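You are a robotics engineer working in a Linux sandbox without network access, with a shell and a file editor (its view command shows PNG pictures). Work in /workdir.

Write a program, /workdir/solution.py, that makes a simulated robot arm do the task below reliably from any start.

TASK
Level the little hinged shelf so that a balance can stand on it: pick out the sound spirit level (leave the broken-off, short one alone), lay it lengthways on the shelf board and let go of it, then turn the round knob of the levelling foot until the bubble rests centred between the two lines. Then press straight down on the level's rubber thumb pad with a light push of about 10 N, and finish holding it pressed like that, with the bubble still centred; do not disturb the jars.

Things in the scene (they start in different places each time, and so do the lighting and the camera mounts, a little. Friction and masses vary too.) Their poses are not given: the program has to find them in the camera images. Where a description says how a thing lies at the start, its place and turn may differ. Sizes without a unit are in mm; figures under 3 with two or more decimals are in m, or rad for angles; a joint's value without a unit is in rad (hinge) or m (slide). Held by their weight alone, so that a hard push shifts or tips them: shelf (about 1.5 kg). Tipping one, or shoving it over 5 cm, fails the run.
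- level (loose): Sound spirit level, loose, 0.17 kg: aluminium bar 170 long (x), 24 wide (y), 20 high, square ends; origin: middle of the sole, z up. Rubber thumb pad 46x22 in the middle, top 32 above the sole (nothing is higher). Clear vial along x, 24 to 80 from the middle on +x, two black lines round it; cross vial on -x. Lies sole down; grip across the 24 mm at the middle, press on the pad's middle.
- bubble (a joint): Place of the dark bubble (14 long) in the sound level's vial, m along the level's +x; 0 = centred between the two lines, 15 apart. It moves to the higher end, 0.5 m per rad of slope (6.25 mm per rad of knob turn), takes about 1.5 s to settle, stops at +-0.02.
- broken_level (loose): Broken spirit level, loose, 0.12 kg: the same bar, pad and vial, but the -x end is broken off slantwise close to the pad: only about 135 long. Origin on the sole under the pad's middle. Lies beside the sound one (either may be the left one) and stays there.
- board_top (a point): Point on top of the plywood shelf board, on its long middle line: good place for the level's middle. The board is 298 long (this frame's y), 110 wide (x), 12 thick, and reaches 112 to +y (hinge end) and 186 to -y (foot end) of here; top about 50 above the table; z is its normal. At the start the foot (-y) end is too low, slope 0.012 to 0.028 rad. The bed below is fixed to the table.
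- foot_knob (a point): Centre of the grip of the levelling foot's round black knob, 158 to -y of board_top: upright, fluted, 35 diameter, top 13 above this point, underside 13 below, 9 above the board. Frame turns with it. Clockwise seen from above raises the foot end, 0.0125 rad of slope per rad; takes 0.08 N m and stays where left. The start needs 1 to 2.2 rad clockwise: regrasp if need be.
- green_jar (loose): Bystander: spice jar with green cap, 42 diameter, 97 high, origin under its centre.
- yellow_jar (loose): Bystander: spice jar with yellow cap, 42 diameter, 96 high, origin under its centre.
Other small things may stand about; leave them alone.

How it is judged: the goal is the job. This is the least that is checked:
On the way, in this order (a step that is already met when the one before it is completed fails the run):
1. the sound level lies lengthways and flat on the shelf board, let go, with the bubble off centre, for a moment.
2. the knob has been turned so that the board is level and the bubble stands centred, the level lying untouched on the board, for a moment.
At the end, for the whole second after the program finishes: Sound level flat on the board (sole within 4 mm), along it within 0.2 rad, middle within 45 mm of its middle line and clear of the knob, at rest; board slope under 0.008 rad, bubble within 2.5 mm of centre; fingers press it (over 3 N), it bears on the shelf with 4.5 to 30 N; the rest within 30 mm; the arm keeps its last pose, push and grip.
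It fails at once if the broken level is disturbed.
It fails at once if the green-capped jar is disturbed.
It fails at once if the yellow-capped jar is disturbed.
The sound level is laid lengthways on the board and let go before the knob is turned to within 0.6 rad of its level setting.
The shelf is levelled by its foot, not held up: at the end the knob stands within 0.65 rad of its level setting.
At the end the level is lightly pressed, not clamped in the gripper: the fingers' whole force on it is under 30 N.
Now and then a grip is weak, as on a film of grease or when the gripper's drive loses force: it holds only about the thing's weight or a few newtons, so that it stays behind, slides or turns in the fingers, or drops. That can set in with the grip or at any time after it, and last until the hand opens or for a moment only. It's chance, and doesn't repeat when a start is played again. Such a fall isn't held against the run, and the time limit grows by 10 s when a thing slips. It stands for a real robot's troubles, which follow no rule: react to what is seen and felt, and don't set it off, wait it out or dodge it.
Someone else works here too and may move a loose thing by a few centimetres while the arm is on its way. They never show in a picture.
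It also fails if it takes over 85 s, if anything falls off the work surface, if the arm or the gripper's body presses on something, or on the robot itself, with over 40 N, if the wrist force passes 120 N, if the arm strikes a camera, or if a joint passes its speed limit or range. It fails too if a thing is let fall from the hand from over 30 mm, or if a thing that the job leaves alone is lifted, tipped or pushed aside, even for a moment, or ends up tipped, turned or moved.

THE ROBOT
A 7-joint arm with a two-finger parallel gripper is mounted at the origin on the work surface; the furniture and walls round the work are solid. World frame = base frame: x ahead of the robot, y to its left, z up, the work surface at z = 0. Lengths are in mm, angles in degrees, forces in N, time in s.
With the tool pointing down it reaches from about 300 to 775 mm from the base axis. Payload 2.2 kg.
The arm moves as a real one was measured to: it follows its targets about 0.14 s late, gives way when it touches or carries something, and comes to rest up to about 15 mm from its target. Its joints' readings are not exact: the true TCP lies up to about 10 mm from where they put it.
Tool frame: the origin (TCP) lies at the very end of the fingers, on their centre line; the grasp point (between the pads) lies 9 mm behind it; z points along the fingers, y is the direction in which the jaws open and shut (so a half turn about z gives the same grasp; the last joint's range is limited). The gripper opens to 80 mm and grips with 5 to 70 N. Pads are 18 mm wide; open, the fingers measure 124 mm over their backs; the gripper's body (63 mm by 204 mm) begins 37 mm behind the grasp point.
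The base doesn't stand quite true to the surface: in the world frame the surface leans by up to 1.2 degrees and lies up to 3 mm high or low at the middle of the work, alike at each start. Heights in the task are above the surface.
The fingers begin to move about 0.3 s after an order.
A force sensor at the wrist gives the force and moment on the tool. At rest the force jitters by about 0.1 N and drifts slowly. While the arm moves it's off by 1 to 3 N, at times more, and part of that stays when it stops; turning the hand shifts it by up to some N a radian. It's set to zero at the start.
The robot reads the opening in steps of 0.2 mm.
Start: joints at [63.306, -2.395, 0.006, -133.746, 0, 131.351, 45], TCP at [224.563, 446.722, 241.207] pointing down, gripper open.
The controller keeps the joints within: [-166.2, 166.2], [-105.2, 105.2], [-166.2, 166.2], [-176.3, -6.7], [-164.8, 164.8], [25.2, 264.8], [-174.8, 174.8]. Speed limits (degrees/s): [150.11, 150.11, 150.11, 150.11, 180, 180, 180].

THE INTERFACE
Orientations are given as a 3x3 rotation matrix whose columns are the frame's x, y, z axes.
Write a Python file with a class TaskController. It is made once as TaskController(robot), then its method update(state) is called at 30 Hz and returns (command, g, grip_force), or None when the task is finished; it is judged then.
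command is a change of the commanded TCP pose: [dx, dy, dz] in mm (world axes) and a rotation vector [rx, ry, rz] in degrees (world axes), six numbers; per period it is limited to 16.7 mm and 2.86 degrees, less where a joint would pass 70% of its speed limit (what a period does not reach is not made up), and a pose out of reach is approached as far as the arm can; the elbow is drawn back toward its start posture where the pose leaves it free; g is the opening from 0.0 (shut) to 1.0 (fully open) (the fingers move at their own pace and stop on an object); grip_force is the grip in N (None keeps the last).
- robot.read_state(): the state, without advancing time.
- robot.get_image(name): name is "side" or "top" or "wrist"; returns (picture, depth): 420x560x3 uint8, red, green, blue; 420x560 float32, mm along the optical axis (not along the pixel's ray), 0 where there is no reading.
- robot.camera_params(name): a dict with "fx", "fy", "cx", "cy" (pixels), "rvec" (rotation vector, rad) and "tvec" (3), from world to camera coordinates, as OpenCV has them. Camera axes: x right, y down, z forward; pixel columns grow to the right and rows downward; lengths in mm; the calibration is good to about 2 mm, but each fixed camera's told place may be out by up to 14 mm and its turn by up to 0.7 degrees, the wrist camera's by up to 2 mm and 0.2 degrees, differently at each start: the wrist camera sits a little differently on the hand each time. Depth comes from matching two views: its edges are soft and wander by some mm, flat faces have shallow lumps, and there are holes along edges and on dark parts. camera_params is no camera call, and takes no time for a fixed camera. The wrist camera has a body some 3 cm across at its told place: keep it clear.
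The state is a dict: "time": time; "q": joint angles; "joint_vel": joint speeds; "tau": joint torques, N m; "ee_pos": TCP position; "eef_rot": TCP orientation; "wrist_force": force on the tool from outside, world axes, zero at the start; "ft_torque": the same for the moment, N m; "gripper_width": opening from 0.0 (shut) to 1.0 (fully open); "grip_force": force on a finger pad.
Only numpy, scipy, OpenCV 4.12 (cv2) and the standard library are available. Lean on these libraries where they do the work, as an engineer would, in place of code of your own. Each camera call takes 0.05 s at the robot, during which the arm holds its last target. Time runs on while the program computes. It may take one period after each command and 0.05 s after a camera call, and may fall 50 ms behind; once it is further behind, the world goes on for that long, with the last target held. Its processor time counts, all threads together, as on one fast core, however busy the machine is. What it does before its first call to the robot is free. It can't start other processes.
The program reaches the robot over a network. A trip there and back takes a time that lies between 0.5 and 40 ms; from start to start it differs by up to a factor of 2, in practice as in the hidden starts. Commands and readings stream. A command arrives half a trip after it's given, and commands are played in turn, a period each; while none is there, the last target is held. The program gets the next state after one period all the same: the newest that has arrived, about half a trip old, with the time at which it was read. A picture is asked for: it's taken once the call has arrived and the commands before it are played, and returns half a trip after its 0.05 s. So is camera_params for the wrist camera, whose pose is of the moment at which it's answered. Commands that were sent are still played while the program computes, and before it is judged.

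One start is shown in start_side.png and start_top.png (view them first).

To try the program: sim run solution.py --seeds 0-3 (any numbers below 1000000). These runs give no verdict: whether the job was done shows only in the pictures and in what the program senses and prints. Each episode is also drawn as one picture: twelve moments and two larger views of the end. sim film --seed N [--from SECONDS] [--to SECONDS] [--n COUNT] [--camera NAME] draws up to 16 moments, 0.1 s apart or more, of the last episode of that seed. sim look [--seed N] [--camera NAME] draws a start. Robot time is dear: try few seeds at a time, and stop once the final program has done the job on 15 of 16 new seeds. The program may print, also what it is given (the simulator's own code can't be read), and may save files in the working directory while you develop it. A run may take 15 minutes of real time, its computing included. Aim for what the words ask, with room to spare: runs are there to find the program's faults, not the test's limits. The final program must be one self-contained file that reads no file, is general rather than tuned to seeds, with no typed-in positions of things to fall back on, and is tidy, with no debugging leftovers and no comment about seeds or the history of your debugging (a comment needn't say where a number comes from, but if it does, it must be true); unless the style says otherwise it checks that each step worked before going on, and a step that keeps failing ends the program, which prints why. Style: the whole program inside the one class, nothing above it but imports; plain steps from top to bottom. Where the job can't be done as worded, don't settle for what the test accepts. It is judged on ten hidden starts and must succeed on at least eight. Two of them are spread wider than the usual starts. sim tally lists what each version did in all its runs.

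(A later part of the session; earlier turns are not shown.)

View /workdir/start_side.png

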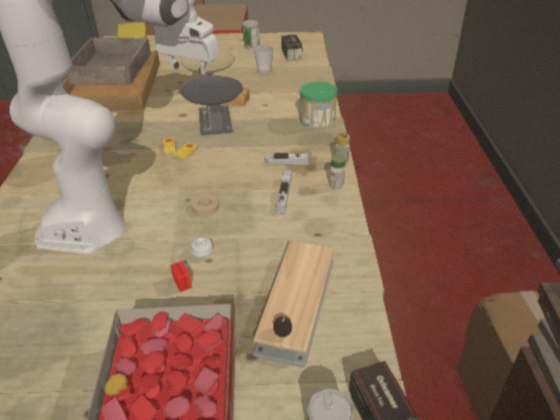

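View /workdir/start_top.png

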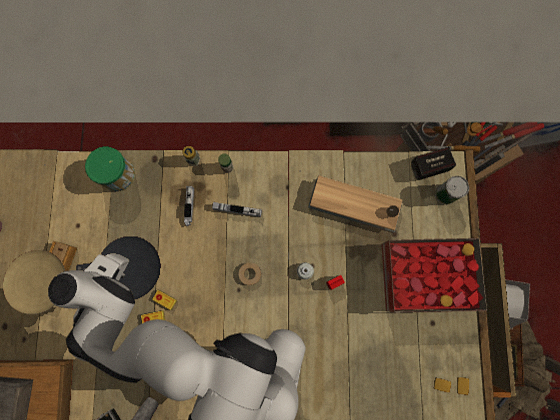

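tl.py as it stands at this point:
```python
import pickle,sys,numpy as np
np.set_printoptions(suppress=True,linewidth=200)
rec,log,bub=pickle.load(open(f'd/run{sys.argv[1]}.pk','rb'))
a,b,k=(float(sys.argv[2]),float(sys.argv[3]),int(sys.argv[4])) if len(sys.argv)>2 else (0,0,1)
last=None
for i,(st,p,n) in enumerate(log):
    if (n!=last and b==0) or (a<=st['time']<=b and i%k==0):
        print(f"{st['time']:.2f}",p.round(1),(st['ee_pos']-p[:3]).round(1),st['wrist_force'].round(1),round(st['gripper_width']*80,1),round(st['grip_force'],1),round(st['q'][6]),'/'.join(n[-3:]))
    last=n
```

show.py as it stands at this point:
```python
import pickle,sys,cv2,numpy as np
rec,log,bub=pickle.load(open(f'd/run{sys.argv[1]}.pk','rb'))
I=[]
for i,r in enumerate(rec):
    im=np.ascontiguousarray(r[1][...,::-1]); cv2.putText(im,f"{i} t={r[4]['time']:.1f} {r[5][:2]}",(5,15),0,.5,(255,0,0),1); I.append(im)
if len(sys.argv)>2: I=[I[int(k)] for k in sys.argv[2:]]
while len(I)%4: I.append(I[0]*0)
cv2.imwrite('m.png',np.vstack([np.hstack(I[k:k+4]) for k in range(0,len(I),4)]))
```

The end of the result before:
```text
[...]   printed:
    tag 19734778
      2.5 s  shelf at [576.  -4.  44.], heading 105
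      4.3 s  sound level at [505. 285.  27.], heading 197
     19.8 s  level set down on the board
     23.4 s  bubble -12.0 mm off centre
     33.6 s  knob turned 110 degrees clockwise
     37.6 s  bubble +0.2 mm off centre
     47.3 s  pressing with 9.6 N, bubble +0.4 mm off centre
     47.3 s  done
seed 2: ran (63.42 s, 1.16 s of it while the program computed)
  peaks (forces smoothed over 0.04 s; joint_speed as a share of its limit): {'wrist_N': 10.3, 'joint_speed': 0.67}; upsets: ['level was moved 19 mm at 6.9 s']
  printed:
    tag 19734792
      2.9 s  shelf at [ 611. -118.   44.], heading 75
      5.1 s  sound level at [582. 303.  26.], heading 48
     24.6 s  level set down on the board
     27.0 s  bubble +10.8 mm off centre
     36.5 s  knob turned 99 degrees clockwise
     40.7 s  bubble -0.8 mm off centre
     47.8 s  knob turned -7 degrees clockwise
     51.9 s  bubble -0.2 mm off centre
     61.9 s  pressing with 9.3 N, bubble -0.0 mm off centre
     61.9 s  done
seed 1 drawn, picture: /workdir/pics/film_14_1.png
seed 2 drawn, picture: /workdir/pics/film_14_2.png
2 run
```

```bash
cd /workdir; python3 tl.py 19734792; python3 tl.py 19734778 28 48 4; python3 show.py 19734792
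```

View /workdir/m.png

View /workdir/pics/film_14_2.png

```text
0.00 [224.9 446.7 241.2  63.3   0. ] [-0.   0.1 -0. ] [0. 0. 0.] 80.0 0.0 45 survey/look_down_on/move
2.53 [590.6 -96.3 274.4 -14.8  22.6] [-5.1  0.7 -4. ] [ 0.5 -1.1 -0.1] 80.0 0.0 54 survey/look_down_on/wait
2.93 [590.6 -96.3 274.4 -14.8  22.6] [ 5.3 -0.8 -6. ] [-0.1 -0.  -0.4] 80.0 0.0 55 search_level/look_down_on/move
4.71 [555.7 308.8 291.7   0.   22.6] [-10.3  -5.4   3.2] [-0.1  0.5  0.7] 80.0 0.0 90 search_level/look_down_on/wait
5.11 [555.7 308.8 291.7   0.   22.6] [-0.6 -0.4 -3.5] [ 0.1 -0.6 -0.3] 80.0 0.0 90 lay_level_on_board/pick_up/move
7.28 [584.2 305.   91.7  48.1  20. ] [-3.8 -2.2 -8. ] [-0.6 -0.8 -1.3] 80.0 0.0 13 pick_up/move/settle
8.28 [584.2 305.   91.7  48.1  20. ] [4.3 2.2 0.5] [-0.  -0.2  0.1] 80.0 0.0 13 move/settle/wait
8.42 [584.2 304.9  91.7  48.1  20. ] [3.2 1.6 0.4] [ 0.2 -0.3 -0.1] 80.0 0.0 13 lay_level_on_board/pick_up/move
9.03 [601.6 294.3  91.1  48.1  20. ] [-10.1   1.    0.2] [-0.4 -0.8 -0.3] 80.0 0.0 13 pick_up/move/settle
9.99 [601.6 294.3  91.1  48.1  20. ] [-0.6 -0.8  0. ] [-0.1 -0.3 -0.1] 80.0 0.0 12 move/settle/wait
10.12 [601.6 294.3  91.   48.1  20. ] [ 0.  -0.3 -0.9] [ 0.2 -0.4 -0.3] 80.0 0.0 12 lay_level_on_board/pick_up/move
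10.78 [602.3 294.7  39.   48.2  20. ] [-3.1 -1.3  5.9] [-0.3 -0.4 -0.8] 54.6 0.0 10 pick_up/move/settle
11.78 [602.3 294.7  39.   48.2  20. ] [ 6.2  3.  -1.3] [ 0.5 -0.3  0.4] 50.0 0.0 10 move/settle/wait
11.92 [602.3 294.7  39.   48.2  20. ] [ 5.4  2.7 -0.3] [ 0.1 -0.2  0.4] 50.0 0.0 10 pick_up/lower_freely/move
13.32 [602.3 294.7   1.   48.2  20. ] [-3.2 -1.8 -0.3] [ 0.2  0.1 -0.1] 50.0 0.0 10 lay_level_on_board/pick_up/lower_freely
13.98 [602.3 294.7   1.   48.2  20. ] [ 1.9  0.4 -0.2] [ 0.3 -0.2 -0.4] 50.0 0.0 10 pick_up/close_fingers/wait
14.75 [602.3 294.7   1.   48.2  20. ] [ 1.8  0.6 -0.2] [ 0.6 -0.5 -0.1] 23.5 40.0 10 lay_level_on_board/carry_to_board/move
18.51 [621.4 -79.8 127.1  74.9  20. ] [-8.6  2.3  7. ] [ 0.4 -1.  -2.1] 23.5 40.0 -56 carry_to_board/move/settle
19.51 [621.4 -79.8 127.1  74.9  20. ] [ 1.2 -0.5 -1.3] [ 0.2 -0.  -2. ] 23.5 40.0 -57 move/settle/wait
19.64 [621.4 -79.8 127.1  74.9  20. ] [ 1.1 -0.6 -1.6] [-0.1 -0.  -1.9] 23.5 40.0 -57 set_down/force_at_rest/wait
19.84 [621.4 -79.8 125.6  74.9  20. ] [ 1.  -0.5 -0.5] [-0.  -0.1 -1.8] 23.7 20.0 -57 lay_level_on_board/carry_to_board/set_down
22.91 [621.4 -79.8  46.9  74.9  20. ] [0.7 0.1 5.8] [-1.1 -1.   1.8] 23.7 20.0 -59 set_down/open_fingers/wait
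23.51 [622.6 -79.4  49.7  74.9  20. ] [ 0.  0. -0.] [-0.3 -0.4  0.3] 47.9 0.0 -59 set_down/rise_to/move
24.64 [622.6 -79.4 112.1  74.9  20. ] [6.7 0.3 2.5] [ 0.3 -0.6  0.9] 50.0 0.0 -57 lay_level_on_board/inspect_level/move
25.34 [620.7 -82.7 131.5  74.9   0. ] [ 0.9 10.3 -0.9] [-0.1  0.3 -0.3] 79.4 0.0 -37 inspect_level/move/settle
26.34 [620.7 -82.7 131.5  74.9   0. ] [-3.2 -0.7  1.7] [-0.1 -0.4 -0.2] 80.0 0.0 -36 move/settle/wait
26.48 [620.7 -82.7 131.5  74.9   0. ] [-3.5 -0.   0.5] [ 0.2 -0.4 -0.3] 80.0 0.0 -36 centre_bubble/settled_bubble/wait
26.98 [620.7 -82.8 131.5  74.9   0. ] [-3.6  0.3 -0. ] [-0.4 -0.8 -0.2] 80.0 0.0 -36 centre_bubble/turn_knob/move
28.32 [ 579.6 -235.3  114.8  128.9   -0. ] [-2.2  0.3 -0.9] [-0.6 -1.4  0.4] 80.0 0.0 -102 turn_knob/move/settle
29.09 [ 579.6 -235.3  114.8  128.9   -0. ] [-1.1  0.3 -0.2] [-0.1 -0.4 -0.3] 80.0 0.0 -104 move/settle/wait
29.23 [ 579.6 -235.3  114.8  128.9   -0. ] [-1.  -0.7  0.2] [-0.1 -0.8  0.2] 80.0 0.0 -104 centre_bubble/turn_knob/move
29.81 [ 586.3 -239.7   86.   128.9    0. ] [-3.8  1.   7. ] [-0.2 -0.2 -0.4] 61.2 0.0 -104 turn_knob/move/settle
30.81 [ 586.3 -239.7   86.   128.9    0. ] [ 4.2 -1.7 -3.2] [-0.1 -0.1 -0.2] 58.0 0.0 -104 move/settle/wait
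30.94 [ 586.3 -239.7   86.   128.9    0. ] [ 4.4 -1.8 -2.5] [-0.1 -0.4  0.1] 58.0 0.0 -104 turn_knob/lower_freely/move
32.08 [ 586.3 -239.7   58.   128.9    0. ] [-4.9  2.1  2.5] [ 0.1 -0.1 -0.6] 58.0 0.0 -104 centre_bubble/turn_knob/lower_freely
32.74 [ 586.3 -239.7   58.   128.9    0. ] [ 0.5 -0.2  0.7] [-0.4 -0.1  0.1] 58.0 0.0 -104 turn_knob/force_at_rest/wait
32.94 [ 586.3 -239.7   58.   128.9    0. ] [ 0.9 -0.4 -0.3] [-0.1 -0.1 -0. ] 58.0 0.0 -105 turn_knob/close_fingers/wait
33.67 [ 586.3 -239.7   58.   128.9    0. ] [ 0.8 -1.  -0.5] [-1.5  0.1  0.6] 34.3 25.0 -105 centre_bubble/turn_knob/twist
36.54 [ 581.5 -239.6   68.7   29.9    0. ] [ 3.  -0.5 -4.7] [-4.6  0.4  4.2] 34.3 24.9 -15 turn_knob/open_fingers/wait
37.11 [ 581.5 -239.6   68.7   29.9    0. ] [ 5.1  0.9 -5.3] [ 0.1 -0.1 -0. ] 55.6 0.0 -13 turn_knob/rise_to/move
38.01 [ 581.5 -239.5  110.    29.9    0. ] [ 3.6 -0.7  3.8] [ 0.1 -0.2  1.1] 58.0 0.0 -11 centre_bubble/inspect_level/move
39.04 [621.5 -85.6 132.2  74.9  -0. ] [-2.   3.2  2.4] [-0.1  1.1  0.3] 80.0 0.0 -34 inspect_level/move/settle
40.04 [621.5 -85.6 132.2  74.9  -0. ] [-3.3 -0.9  2. ] [-0.6 -0.4 -0.2] 80.0 0.0 -37 move/settle/wait
40.17 [621.5 -85.6 132.2  74.9  -0. ] [-3.4 -0.5  1.5] [ 0.  -0.5 -0.3] 80.0 0.0 -37 centre_bubble/settled_bubble/wait
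40.66 [621.5 -85.6 132.2  74.9  -0. ] [-3.6 -1.   1. ] [-0.  -0.2 -0.5] 80.0 0.0 -37 centre_bubble/turn_knob/move
41.70 [ 579.6 -235.3  120.5   69.9    0. ] [-4.6 -5.1 -0.8] [-0.5 -2.  -0.2] 80.0 0.0 -47 turn_knob/move/settle
42.00 [ 579.6 -235.3  120.5   69.9    0. ] [-0.5  0.8 -0.5] [-0.2  0.3  0.3] 80.0 0.0 -48 move/settle/wait
42.13 [ 579.6 -235.3  120.5   69.9    0. ] [1.  2.9 0.2] [-0.   0.1  0.2] 80.0 0.0 -48 centre_bubble/turn_knob/move
42.73 [ 587.9 -241.2   91.9   69.9   -0. ] [-2.4  4.7  6.2] [-0.6  0.1 -0.9] 61.2 0.0 -48 turn_knob/move/settle
43.73 [ 587.9 -241.2   91.9   69.9   -0. ] [ 4.5 -1.8 -3. ] [-0.1 -0.1 -0.1] 58.0 0.0 -48 move/settle/wait
43.86 [ 587.9 -241.2   91.9   69.9   -0. ] [ 4.7 -2.  -2.2] [ 0.2 -0.1 -0.1] 58.0 0.0 -48 turn_knob/lower_freely/move
44.99 [ 587.9 -241.2   63.9   69.9    0. ] [-5.2  1.5  2.5] [-0.3 -0.6 -0.5] 58.0 0.0 -47 centre_bubble/turn_knob/lower_freely
45.66 [ 587.9 -241.2   63.9   69.9    0. ] [ 0.4 -0.7  0.7] [ 0.2 -0.3  0. ] 58.0 0.0 -47 turn_knob/force_at_rest/wait
45.86 [ 587.9 -241.2   63.9   69.9    0. ] [ 0.7 -0.9 -0.3] [ 0.1 -0.1 -0.2] 58.0 0.0 -47 turn_knob/close_fingers/wait
46.59 [ 587.9 -241.2   63.9   69.9    0. ] [ 0.5 -0.6 -0.6] [-0.9 -0.   0.9] 34.3 25.0 -47 centre_bubble/turn_knob/twist
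47.79 [ 587.9 -241.2   63.5   77.2    0. ] [ 0.9 -0.6 -0.5] [-0.2 -1.5 -0.1] 34.3 25.0 -52 turn_knob/open_fingers/wait
48.36 [ 587.9 -241.2   63.5   77.2    0. ] [ 1.6  1.2 -0.5] [ 0.3 -0.2 -0.1] 55.6 0.0 -52 turn_knob/rise_to/move
49.39 [ 587.9 -241.1  115.9   77.2    0. ] [ 6.2 -1.4  2.3] [ 0.2 -0.5  0.5] 58.0 0.0 -54 centre_bubble/inspect_level/move
50.33 [623.5 -84.6 134.3  76.3   0. ] [0.7 9.3 1.9] [-0.1  2.   0.7] 80.0 0.0 -38 inspect_level/move/settle
51.33 [623.5 -84.6 134.3  76.3   0. ] [-2.8 -2.3  1. ] [ 0.1  0.2 -0.2] 80.0 0.0 -38 move/settle/wait
51.46 [623.5 -84.6 134.3  76.3   0. ] [-2.8 -1.9  1. ] [ 0.2 -0.   0. ] 80.0 0.0 -38 centre_bubble/settled_bubble/wait
51.92 [623.5 -84.6 134.3  76.3   0. ] [-2.8 -1.8  1.1] [0.2 0.2 0. ] 80.0 0.0 -38 run/press/move
52.64 [624.  -84.6 104.5  76.6   0. ] [-4.7 -0.   8.7] [-0.5 -0.1 -0.5] 61.0 0.0 -38 press/close_fingers/wait
53.31 [624.  -84.6 104.5  76.6   0. ] [-3.1  0.4 -2.5] [-0.1 -0.  -0.2] 0.6 0.0 -38 run/press/move
54.01 [624.  -84.6  88.5  76.6   0. ] [-1.4  1.   1.9] [ 0.1 -0.3 -0.2] 0.4 0.0 -38 press/move/settle
55.01 [624.  -84.6  88.5  76.6   0. ] [ 1.6 -0.4 -0.9] [-0.3 -0.2  0. ] 0.4 0.0 -38 move/settle/wait
55.14 [624.  -84.6  88.5  76.6   0. ] [ 1.6 -0.4 -0.9] [-0.2 -0.4  0.1] 0.4 0.0 -38 press/force_at_rest/wait
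55.34 [624.  -84.6  88.2  76.6   0. ] [ 1.6 -0.5 -0.6] [-0.2 -0.3  0.1] 0.4 0.0 -38 run/press
61.89 [624.  -84.6  60.6  76.6   0. ] [ 1.1 -0.5 19.2] [-3.6  0.3  9.4] 0.4 4.8 -39 run
28.03 [ 605.2 -122.5   81.6    0.7   -0. ] [ 0.2 -0.5  2.7] [0.  0.3 0.3] 58.0 0.0 32 turn_knob/lower_freely/move
28.17 [ 605.2 -122.5   76.9    0.7   -0. ] [-0.2 -0.5  6.1] [0.  0.4 0.2] 58.0 0.0 32 turn_knob/lower_freely/move
28.30 [ 605.2 -122.5   71.8    0.7   -0. ] [-0.6 -0.4  7.8] [0.2 0.1 0. ] 58.0 0.0 32 turn_knob/lower_freely/move
28.43 [ 605.2 -122.5   66.7    0.7   -0. ] [-0.8 -0.4  7.4] [-0.4 -0.4 -0.1] 58.0 0.0 32 turn_knob/lower_freely/move
28.57 [ 605.2 -122.5   61.7    0.7   -0. ] [-0.7 -0.5  6.3] [-0.3 -0.2 -0.1] 58.0 0.0 32 turn_knob/lower_freely/move
28.70 [ 605.2 -122.5   58.2    0.7   -0. ] [-0.5 -0.6  4. ] [-0.2  0.  -0.5] 58.0 0.0 32 turn_knob/lower_freely/move
28.83 [ 605.2 -122.5   57.2    0.7   -0. ] [-0.1 -0.7  0.8] [-0.1  0.3 -0.3] 58.0 0.0 32 turn_knob/lower_freely/move
28.97 [ 605.2 -122.5   57.1    0.7   -0. ] [ 0.3 -0.8 -1.1] [ 0.   0.3 -0.4] 58.0 0.0 32 centre_bubble/turn_knob/lower_freely
29.10 [ 605.2 -122.5   57.1    0.7   -0. ] [ 0.7 -0.9 -1. ] [ 0.1  0.6 -0.2] 58.0 0.0 32 centre_bubble/turn_knob/lower_freely
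29.23 [ 605.2 -122.5   57.1    0.7   -0. ] [ 1.1 -0.8 -0.7] [ 0.2  0.4 -0.1] 58.0 0.0 32 centre_bubble/turn_knob/lower_freely
29.37 [ 605.2 -122.5   57.1    0.7   -0. ] [ 1.2 -0.6 -0.7] [-0.1  0.7 -0.1] 58.0 0.0 33 centre_bubble/turn_knob/lower_freely
29.50 [ 605.2 -122.5   57.1    0.7   -0. ] [ 1.2 -0.3 -0.7] [-0.   0.5 -0. ] 58.0 0.0 33 centre_bubble/turn_knob/lower_freely
29.63 [ 605.2 -122.5   57.1    0.7   -0. ] [ 1.2 -0.2 -0.7] [0.2 0.3 0. ] 58.0 0.0 33 turn_knob/force_at_rest/wait
29.77 [ 605.2 -122.5   57.1    0.7   -0. ] [ 1.2 -0.2 -0.7] [ 0.   0.5 -0.1] 58.0 0.0 33 turn_knob/force_at_rest/wait
29.90 [ 605.2 -122.5   57.1    0.7   -0. ] [ 1.2 -0.2 -0.7] [ 0.   0.4 -0. ] 58.0 0.0 33 turn_knob/close_fingers/wait
30.03 [ 605.2 -122.5   57.1    0.7   -0. ] [ 1.2 -0.2 -0.7] [-0.   0.5 -0. ] 58.0 0.0 33 turn_knob/close_fingers/wait
30.17 [ 605.2 -122.5   57.1    0.7   -0. ] [ 1.2 -0.2 -0.7] [ 0.1  0.4 -0. ] 54.6 0.0 33 turn_knob/close_fingers/wait
30.30 [ 605.2 -122.5   57.1    0.7   -0. ] [ 1.2 -0.2 -0.7] [0.1 0.4 0.1] 42.5 0.0 33 turn_knob/close_fingers/wait
30.43 [ 605.2 -122.5   57.1    0.7   -0. ] [ 1.4 -0.7 -0.7] [-1.2  0.   0.6] 34.3 25.0 33 turn_knob/close_fingers/wait
30.57 [ 605.2 -122.5   57.1    0.7   -0. ] [ 1.4 -0.7 -0.7] [-1.4 -0.   0.6] 34.3 25.0 33 centre_bubble/turn_knob/twist
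30.70 [ 605.2 -122.5   57.1    0.7   -0. ] [ 1.4 -0.7 -0.7] [-1.3  0.2  0.5] 34.3 25.0 33 centre_bubble/turn_knob/twist
30.83 [ 605.2 -122.5   57.2    0.3   -0. ] [ 1.4 -0.7 -0.7] [-1.3 -0.   0.7] 34.3 25.0 33 centre_bubble/turn_knob/twist
30.97 [ 605.2 -122.5   57.3   -2.9   -0. ] [ 1.4 -0.7 -0.9] [-1.7  0.2  1.2] 34.3 25.0 33 centre_bubble/turn_knob/twist
31.10 [ 605.  -122.5   58.    -9.2   -0. ] [ 1.6 -0.6 -1.5] [-4.   2.4  5.4] 34.3 25.0 35 centre_bubble/turn_knob/twist
31.23 [ 604.6 -122.5   58.9  -16.4   -0. ] [ 2.2 -0.4 -2.1] [-4.9  2.3  5.8] 34.3 24.9 40 centre_bubble/turn_knob/twist
31.37 [ 604.2 -122.5   59.9  -23.6   -0. ] [ 2.7 -0.1 -2.7] [-4.7  2.4  5.9] 34.3 24.9 46 centre_bubble/turn_knob/twist
31.50 [ 603.7 -122.5   60.9  -30.8   -0. ] [ 3.3  0.3 -3.2] [-4.9  1.9  5.2] 34.3 24.9 53 centre_bubble/turn_knob/twist
31.63 [ 603.4 -122.5   61.7  -38.    -0. ] [ 3.8  0.6 -3.5] [-3.7  2.2  4.2] 34.3 24.9 59 centre_bubble/turn_knob/twist
31.77 [ 603.1 -122.5   62.5  -45.2   -0. ] [ 4.3  0.9 -3.8] [-3.1  1.9  3.2] 34.3 24.9 66 centre_bubble/turn_knob/twist
31.90 [ 603.  -122.5   62.9  -52.5   -0. ] [ 4.5  1.2 -3.6] [-1.1  1.8 -0.7] 34.3 24.9 73 centre_bubble/turn_knob/twist
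32.03 [ 603.  -122.5   63.3  -59.7   -0. ] [ 4.7  1.4 -3.6] [-0.   1.5 -1.9] 34.3 24.8 79 centre_bubble/turn_knob/twist
32.17 [ 603.  -122.5   63.7  -66.9   -0. ] [ 4.8  1.6 -3.5] [ 0.2  1.7 -1.5] 34.3 24.8 86 centre_bubble/turn_knob/twist
32.30 [ 603.  -122.5   64.1  -74.1   -0. ] [ 4.5  1.4 -3.5] [ 0.2  1.7 -1.4] 34.3 24.8 93 centre_bubble/turn_knob/twist
32.43 [ 603.  -122.5   64.6  -81.3   -0. ] [ 4.2  1.1 -3.4] [-0.   2.1 -1.8] 34.3 24.8 100 centre_bubble/turn_knob/twist
32.57 [ 603.  -122.5   65.   -88.5   -0. ] [ 3.8  0.9 -3.4] [ 0.5  1.2 -1.8] 34.3 24.8 106 centre_bubble/turn_knob/twist
32.70 [ 603.  -122.5   65.4  -95.7   -0. ] [ 3.6  0.7 -3.4] [ 0.2  1.1 -1.4] 34.3 24.8 113 centre_bubble/turn_knob/twist
32.83 [ 603.  -122.5   65.8 -102.8   -0. ] [ 3.3  0.5 -3.3] [ 0.6  0.9 -1.5] 34.3 24.8 120 centre_bubble/turn_knob/twist
32.97 [ 603.  -122.5   66.1 -107.7   -0. ] [ 3.   0.2 -3.2] [ 0.3  1.1 -1. ] 34.3 24.8 127 centre_bubble/turn_knob/twist
33.10 [ 603.  -122.5   66.2 -109.2   -0. ] [ 2.9  0.1 -3. ] [ 0.4  0.8 -1.4] 34.3 24.8 132 centre_bubble/turn_knob/twist
33.23 [ 603.  -122.5   66.2 -109.3   -0. ] [ 3.   0.1 -3. ] [0.5 0.9 1.5] 34.3 24.8 134 centre_bubble/turn_knob/twist
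33.37 [ 603.  -122.5   66.2 -109.3   -0. ] [ 3.1  0.1 -2.9] [0.1 0.9 1.8] 34.3 24.8 135 centre_bubble/turn_knob/twist
33.50 [ 603.  -122.5   66.2 -109.3   -0. ] [ 3.1  0.2 -2.9] [-0.3  0.4  2.2] 34.3 24.8 136 centre_bubble/turn_knob/twist
33.63 [ 603.  -122.5   66.2 -109.3   -0. ] [ 3.1  0.2 -3. ] [-1.7 -0.   4.1] 34.3 24.8 136 turn_knob/open_fingers/wait
33.77 [ 603.  -122.5   66.2 -109.3   -0. ] [ 3.1  0.2 -3. ] [-1.3  0.3  3.6] 34.3 24.8 136 turn_knob/open_fingers/wait
33.90 [ 603.  -122.5   66.2 -109.3   -0. ] [ 3.1  0.2 -3. ] [-1.4  0.3  3.5] 34.3 24.8 137 turn_knob/open_fingers/wait
34.03 [ 603.  -122.5   66.2 -109.3   -0. ] [ 3.   0.8 -3.7] [-0.1  0.4 -0.2] 43.6 0.0 137 turn_knob/open_fingers/wait
34.17 [ 603.  -122.5   66.2 -109.3   -0. ] [ 2.8  1.4 -4.4] [-0.1  0.6 -0.1] 55.6 0.0 137 turn_knob/rise_to/move
34.30 [ 603.  -122.5   67.6 -109.3   -0. ] [ 2.9  1.5 -6.2] [-0.4  0.5  0.2] 57.8 0.0 138 turn_knob/rise_to/move
34.43 [ 603.  -122.5   74.1 -109.3   -0. ] [  3.    0.7 -12.4] [-0.3  0.4 -0.2] 58.0 0.0 138 turn_knob/rise_to/move
34.57 [ 603.  -122.5   84.8 -109.3   -0. ] [  4.7  -0.8 -18.5] [-0.4  0.6  0.1] 58.0 0.0 138 turn_knob/rise_to/move
34.70 [ 603.  -122.5   96.2 -109.3   -0. ] [  6.5  -1.8 -19.3] [-0.4  0.2 -0.4] 58.0 0.0 138 turn_knob/rise_to/move
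34.83 [ 603.  -122.5  105.2 -109.3   -0. ] [  7.3  -1.7 -13.7] [-0.3  0.4 -0.1] 58.0 0.0 138 turn_knob/rise_to/move
34.97 [ 603.  -122.5  108.8 -109.3   -0. ] [ 7.  -1.1 -3.4] [-0.2  0.2  1.1] 58.0 0.0 139 turn_knob/rise_to/move
35.10 [ 603.  -122.4  109.2 -109.2   -0. ] [ 4.7 -0.4  4. ] [0.  0.8 1.1] 58.0 0.0 139 centre_bubble/inspect_level/move
35.23 [ 601.9 -117.2  109.9 -108.1   -0. ] [ 2.3 -4.9  3.3] [-0.7  0.5  0.4] 58.0 0.0 139 centre_bubble/inspect_level/move
35.37 [ 596.7  -93.5  113.6 -103.1   -0. ] [  3.9 -25.1  -3.4] [-0.5 -0.3 -0.5] 58.0 0.0 139 centre_bubble/inspect_level/move
35.50 [588.2 -54.1 119.6 -94.7  -0. ] [  9.6 -47.9 -10.6] [ 0.7 -2.   0. ] 64.0 0.0 138 centre_bubble/inspect_level/move
35.63 [579.1 -12.4 125.9 -85.8  -0. ] [ 14.7 -55.3 -13.2] [ 1.  -1.2 -0.6] 76.6 0.0 135 centre_bubble/inspect_level/move
35.77 [571.9  20.9 131.  -78.8  -0. ] [ 14.4 -43.6  -9.6] [-0.7  1.1  0.8] 79.8 0.0 132 centre_bubble/inspect_level/move
35.90 [569.   34.2 133.  -75.9  -0. ] [  6.8 -14.9  -1.7] [-0.7  2.8  1.3] 80.0 0.0 129 centre_bubble/inspect_level/move
36.03 [568.8  35.3 133.2 -75.7   0. ] [-2.2  5.8  4.6] [-1.3  2.7  0.5] 80.0 0.0 127 inspect_level/move/settle
36.17 [568.8  35.3 133.2 -75.7   0. ] [-6.3  6.3  5.6] [-1.1  1.  -0. ] 80.0 0.0 126 inspect_level/move/settle
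36.30 [568.8  35.3 133.2 -75.7   0. ] [-7.   1.5  4.3] [-0.7  0.5 -0.1] 80.0 0.0 125 inspect_level/move/settle
36.43 [568.8  35.3 133.2 -75.7   0. ] [-6.7 -1.7  4.2] [-0.2 -0.1  0.1] 80.0 0.0 124 inspect_level/move/settle
36.57 [568.8  35.3 133.2 -75.7   0. ] [-6.5 -2.4  4.2] [-0.2  0.3 -0.1] 80.0 0.0 124 inspect_level/move/settle
36.70 [568.8  35.3 133.2 -75.7   0. ] [-6.4 -2.4  3.6] [-0.4  0.2  0.4] 80.0 0.0 124 inspect_level/move/settle
36.83 [568.8  35.3 133.2 -75.7   0. ] [-6.4 -2.4  1.9] [-0.6 -0.   0. ] 80.0 0.0 124 inspect_level/move/settle
36.97 [568.8  35.3 133.2 -75.7   0. ] [-5.7 -2.3  0.2] [-0.5  0.4  0.4] 80.0 0.0 124 inspect_level/move/settle
37.10 [568.8  35.3 133.2 -75.7   0. ] [-3.5 -2.2 -0.5] [-0.4  0.5  0.3] 80.0 0.0 124 move/settle/wait
37.43 [568.8  35.3 133.2 -75.7   0. ] [-1.  -2.  -1.1] [-0.4  0.5 -0. ] 80.0 0.0 124 centre_bubble/settled_bubble/wait
37.57 [568.8  35.3 133.2 -75.7   0. ] [-1.  -2.  -1.1] [-0.2  0.4 -0.1] 80.0 0.0 124 centre_bubble/settled_bubble/wait
37.80 [568.8  35.3 132.2 -75.8   0. ] [-1.  -2.  -0.1] [-0.2  0.6 -0.1] 80.0 0.0 124 run/press/move
37.93 [568.9  35.4 122.7 -76.2   0. ] [-1.1 -2.   9.1] [-0.3  0.6  0.4] 80.0 0.0 124 run/press/move
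38.07 [569.   35.5 109.4 -76.9   0. ] [-1.4 -1.8 18.2] [-0.6  0.8  0.5] 78.9 0.0 124 run/press/move
38.20 [569.   35.6 105.  -77.2   0. ] [-1.4 -1.6 11.7] [ 0.3  0.6 -0.3] 67.7 0.0 125 run/press/move
38.33 [569.   35.6 105.  -77.2  -0. ] [-1.4 -1.1  0.4] [-0.5  0.1 -0.2] 54.6 0.0 125 press/close_fingers/wait
38.47 [569.   35.6 105.  -77.2  -0. ] [-0.4 -0.7 -4.6] [-0.5  0.5 -0.3] 41.2 0.0 125 press/close_fingers/wait
38.60 [569.   35.6 105.  -77.2  -0. ] [ 0.9 -0.6 -4.3] [-0.3  0.6 -0. ] 28.0 0.0 126 press/close_fingers/wait
38.73 [569.   35.6 105.  -77.2  -0. ] [ 1.8 -0.7 -3.6] [-0.1  0.6  0.5] 14.7 0.0 126 press/close_fingers/wait
38.87 [569.   35.6 105.  -77.2  -0. ] [ 1.9 -0.8 -3.5] [-0.2  0.7  0.2] 2.4 0.0 126 press/close_fingers/wait
39.00 [569.   35.6 104.8 -77.2  -0. ] [ 1.9 -0.8 -3.3] [-0.1  0.7  0.5] 0.4 0.0 126 run/press/move
39.13 [569.   35.6 102.2 -77.2  -0. ] [ 1.9 -0.8 -0.8] [-0.3  0.7  0.4] 0.4 0.0 126 run/press/move
39.27 [569.   35.6  96.1 -77.2  -0. ] [ 1.9 -0.5  5.3] [-0.4  0.7  0.5] 0.4 0.0 126 run/press/move
39.40 [569.   35.6  90.7 -77.2  -0. ] [ 1.9 -0.3  9.5] [-0.7  0.7  0.6] 0.4 0.0 126 run/press/move
39.53 [569.   35.6  89.  -77.2  -0. ] [ 1.9 -0.1  6.8] [-0.3  0.5  0.6] 0.4 0.0 126 run/press/move
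39.67 [569.   35.6  89.  -77.2  -0. ] [ 1.5 -0.1  1.6] [-0.3  0.7 -0. ] 0.4 0.0 126 press/move/settle
39.80 [569.   35.6  89.  -77.2  -0. ] [ 1.2 -0.2 -1.5] [-0.4  0.8 -0.1] 0.4 0.0 126 press/move/settle
39.93 [569.   35.6  89.  -77.2  -0. ] [ 1.3 -0.2 -1.9] [-0.6  0.4  0.1] 0.4 0.0 126 press/move/settle
40.07 [569.   35.6  89.  -77.2  -0. ] [ 1.4 -0.1 -1.9] [-0.5  0.4  0. ] 0.4 0.0 126 press/move/settle
40.20 [569.   35.6  89.  -77.2  -0. ] [ 1.4 -0.  -1.9] [-0.6  0.6  0.1] 0.4 0.0 126 press/move/settle
40.33 [569.   35.6  89.  -77.2  -0. ] [ 1.5 -0.  -1.9] [-0.7  0.5 -0. ] 0.4 0.0 126 press/move/settle
40.47 [569.   35.6  89.  -77.2  -0. ] [ 1.5  0.  -1.9] [-0.7  0.6  0.1] 0.4 0.0 126 press/move/settle
40.60 [569.   35.6  89.  -77.2  -0. ] [ 1.5  0.  -1.9] [-0.6  0.6  0.1] 0.4 0.0 126 press/move/settle
40.73 [569.   35.6  89.  -77.2  -0. ] [ 1.5  0.1 -1.9] [-0.6  0.4  0.1] 0.4 0.0 126 move/settle/wait
40.87 [569.   35.6  89.  -77.2  -0. ] [ 1.5  0.2 -1.9] [-0.5  0.5  0.1] 0.4 0.0 126 press/force_at_rest/wait
41.06 [569.   35.6  88.4 -77.2  -0. ] [ 1.4  0.2 -1.3] [-0.5  0.7  0.1] 0.4 0.0 126 run/press
41.19 [569.   35.6  87.2 -77.2  -0. ] [ 1.5  0.3 -0.1] [-0.4  0.6  0.1] 0.4 0.0 126 run/press
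41.33 [569.   35.6  86.  -77.2  -0. ] [1.6 0.3 1.1] [-0.5  0.6  0.3] 0.4 0.0 126 run/press
41.46 [569.   35.6  84.8 -77.2  -0. ] [1.6 0.4 2.3] [-0.5  0.5  0.6] 0.4 0.0 126 run/press
41.59 [569.   35.6  83.7 -77.2  -0. ] [1.3 0.4 3.2] [-0.5  0.6  0.2] 0.4 0.0 126 run/press
41.73 [569.   35.6  82.5 -77.2  -0. ] [0.9 0.4 3.9] [-0.6  0.6  0.5] 0.4 0.0 126 run/press
41.86 [569.   35.6  81.3 -77.2  -0. ] [0.5 0.3 4.6] [-0.7  0.2  0.3] 0.4 0.0 126 run/press
41.99 [569.   35.6  80.2 -77.2  -0. ] [0.1 0.3 5.3] [-0.4  0.7  0.4] 0.4 0.0 126 run/press
42.12 [569.   35.6  79.  -77.2  -0. ] [-0.2  0.3  5.8] [-0.6  0.5  0.6] 0.4 0.0 126 run/press
42.26 [569.   35.6  77.9 -77.2  -0. ] [-0.3  0.3  6. ] [-0.4  0.5  0.5] 0.4 0.0 126 run/press
42.39 [569.   35.6  76.7 -77.2  -0. ] [-0.4  0.3  5.9] [-0.5  0.6  0.4] 0.4 0.0 126 run/press
42.52 [569.   35.6  75.5 -77.2  -0. ] [-0.5  0.3  5.8] [-0.2  0.7  0.2] 0.4 0.0 126 run/press
42.66 [569.   35.6  74.4 -77.2  -0. ] [-0.5  0.3  5.9] [-2.1  0.7  3.1] 0.4 1.4 126 run/press
42.79 [569.   35.6  73.6 -77.2  -0. ] [-0.5  0.3  6.8] [-1.6  0.4  2.5] 0.4 1.3 126 run/press
42.92 [569.   35.6  72.7 -77.2  -0. ] [-0.5  0.3  7.7] [-1.7  0.3  2.8] 0.4 1.3 126 run/press
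43.06 [569.   35.6  71.8 -77.2  -0. ] [-0.5  0.3  8.5] [-1.8  0.4  2.7] 0.4 1.4 126 run/press
43.19 [569.   35.6  70.9 -77.2  -0. ] [-0.5  0.3  9.3] [-2.   0.4  3.5] 0.4 1.8 126 run/press
43.33 [569.   35.6  70.2 -77.2  -0. ] [-0.5  0.3 10.1] [-2.3  0.3  4.2] 0.4 2.1 126 run/press
43.46 [569.   35.6  69.5 -77.2  -0. ] [-0.5  0.3 10.7] [-2.7  0.4  4.8] 0.4 2.4 126 run/press
43.59 [569.   35.6  68.9 -77.2  -0. ] [-0.4  0.3 11.4] [-2.4  0.3  4.9] 0.4 2.4 126 run/press
43.73 [569.   35.6  68.2 -77.2  -0. ] [-0.3  0.3 12. ] [-2.3  0.2  4.8] 0.4 2.5 126 run/press
43.86 [569.   35.6  67.7 -77.2  -0. ] [-0.3  0.3 12.6] [-2.2  0.2  5.3] 0.4 2.7 126 run/press
43.99 [569.   35.6  67.1 -77.2  -0. ] [-0.3  0.3 13.1] [-2.5  0.3  5.9] 0.4 2.9 126 run/press
44.12 [569.   35.6  66.6 -77.2  -0. ] [-0.2  0.3 13.6] [-2.5  0.3  6.1] 0.4 3.0 126 run/press
44.26 [569.   35.6  66.2 -77.2  -0. ] [-0.2  0.3 14. ] [-2.6  0.2  6.3] 0.4 3.2 126 run/press
44.39 [569.   35.6  65.7 -77.2  -0. ] [-0.2  0.3 14.5] [-2.6  0.1  6.5] 0.4 3.3 126 run/press
44.52 [569.   35.6  65.3 -77.2  -0. ] [-0.1  0.4 14.9] [-2.8  0.2  6.8] 0.4 3.4 126 run/press
44.66 [569.   35.6  65.  -77.2  -0. ] [-0.1  0.4 15.2] [-2.8  0.2  6.9] 0.4 3.5 126 run/press
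44.79 [569.   35.6  64.6 -77.2  -0. ] [-0.1  0.3 15.6] [-2.8  0.   7.1] 0.4 3.6 126 run/press
44.92 [569.   35.6  64.2 -77.2  -0. ] [-0.1  0.4 15.9] [-2.9  0.1  7.1] 0.4 3.7 126 run/press
45.06 [569.   35.6  63.9 -77.2  -0. ] [-0.   0.4 16.3] [-2.9  0.   7.5] 0.4 3.8 126 run/press
45.19 [569.   35.6  63.6 -77.2  -0. ] [-0.   0.4 16.5] [-3.   0.1  7.7] 0.4 3.9 126 run/press
45.33 [569.   35.6  63.4 -77.2  -0. ] [-0.   0.4 16.8] [-3.   0.1  7.9] 0.4 4.0 126 run/press
45.46 [569.   35.6  63.1 -77.2  -0. ] [ 0.   0.4 17. ] [-3.   0.2  8. ] 0.4 4.1 126 run/press
45.59 [569.   35.6  62.9 -77.2  -0. ] [ 0.   0.4 17.3] [-2.9  0.2  8.2] 0.4 4.1 126 run/press
45.73 [569.   35.6  62.7 -77.2  -0. ] [ 0.   0.4 17.5] [-3.2  0.   8.3] 0.4 4.3 126 run/press
45.86 [569.   35.6  62.5 -77.2  -0. ] [ 0.   0.4 17.7] [-3.2  0.1  8.6] 0.4 4.3 126 run/press
45.99 [569.   35.6  62.3 -77.2  -0. ] [ 0.   0.4 17.8] [-3.3  0.   8.7] 0.4 4.4 126 run/press
46.12 [569.   35.6  62.1 -77.2  -0. ] [ 0.   0.4 18. ] [-3.4  0.1  8.8] 0.4 4.5 126 run/press
46.26 [569.   35.6  62.  -77.2  -0. ] [ 0.   0.4 18.1] [-3.4  0.   8.8] 0.4 4.5 126 run/press
46.39 [569.   35.6  61.9 -77.2  -0. ] [ 0.   0.4 18.3] [-3.6  0.1  9.2] 0.4 4.6 126 run/press
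46.52 [569.   35.6  61.8 -77.2  -0. ] [ 0.   0.4 18.4] [-3.7 -0.   9.3] 0.4 4.7 126 run/press
46.66 [569.   35.6  61.7 -77.2  -0. ] [ 0.   0.4 18.5] [-3.7 -0.1  9.3] 0.4 4.7 126 run/press
46.79 [569.   35.6  61.6 -77.2  -0. ] [ 0.   0.4 18.6] [-3.7  0.   9.3] 0.4 4.7 126 run/press
46.92 [569.   35.6  61.5 -77.2  -0. ] [ 0.   0.4 18.6] [-3.7 -0.   9.5] 0.4 4.8 126 run/press
47.06 [569.   35.6  61.4 -77.2  -0. ] [ 0.   0.4 18.7] [-3.7  0.   9.6] 0.4 4.8 126 run/press
47.19 [569.   35.6  61.4 -77.2  -0. ] [ 0.   0.4 18.8] [-3.7 -0.   9.7] 0.4 4.8 126 run/press
```

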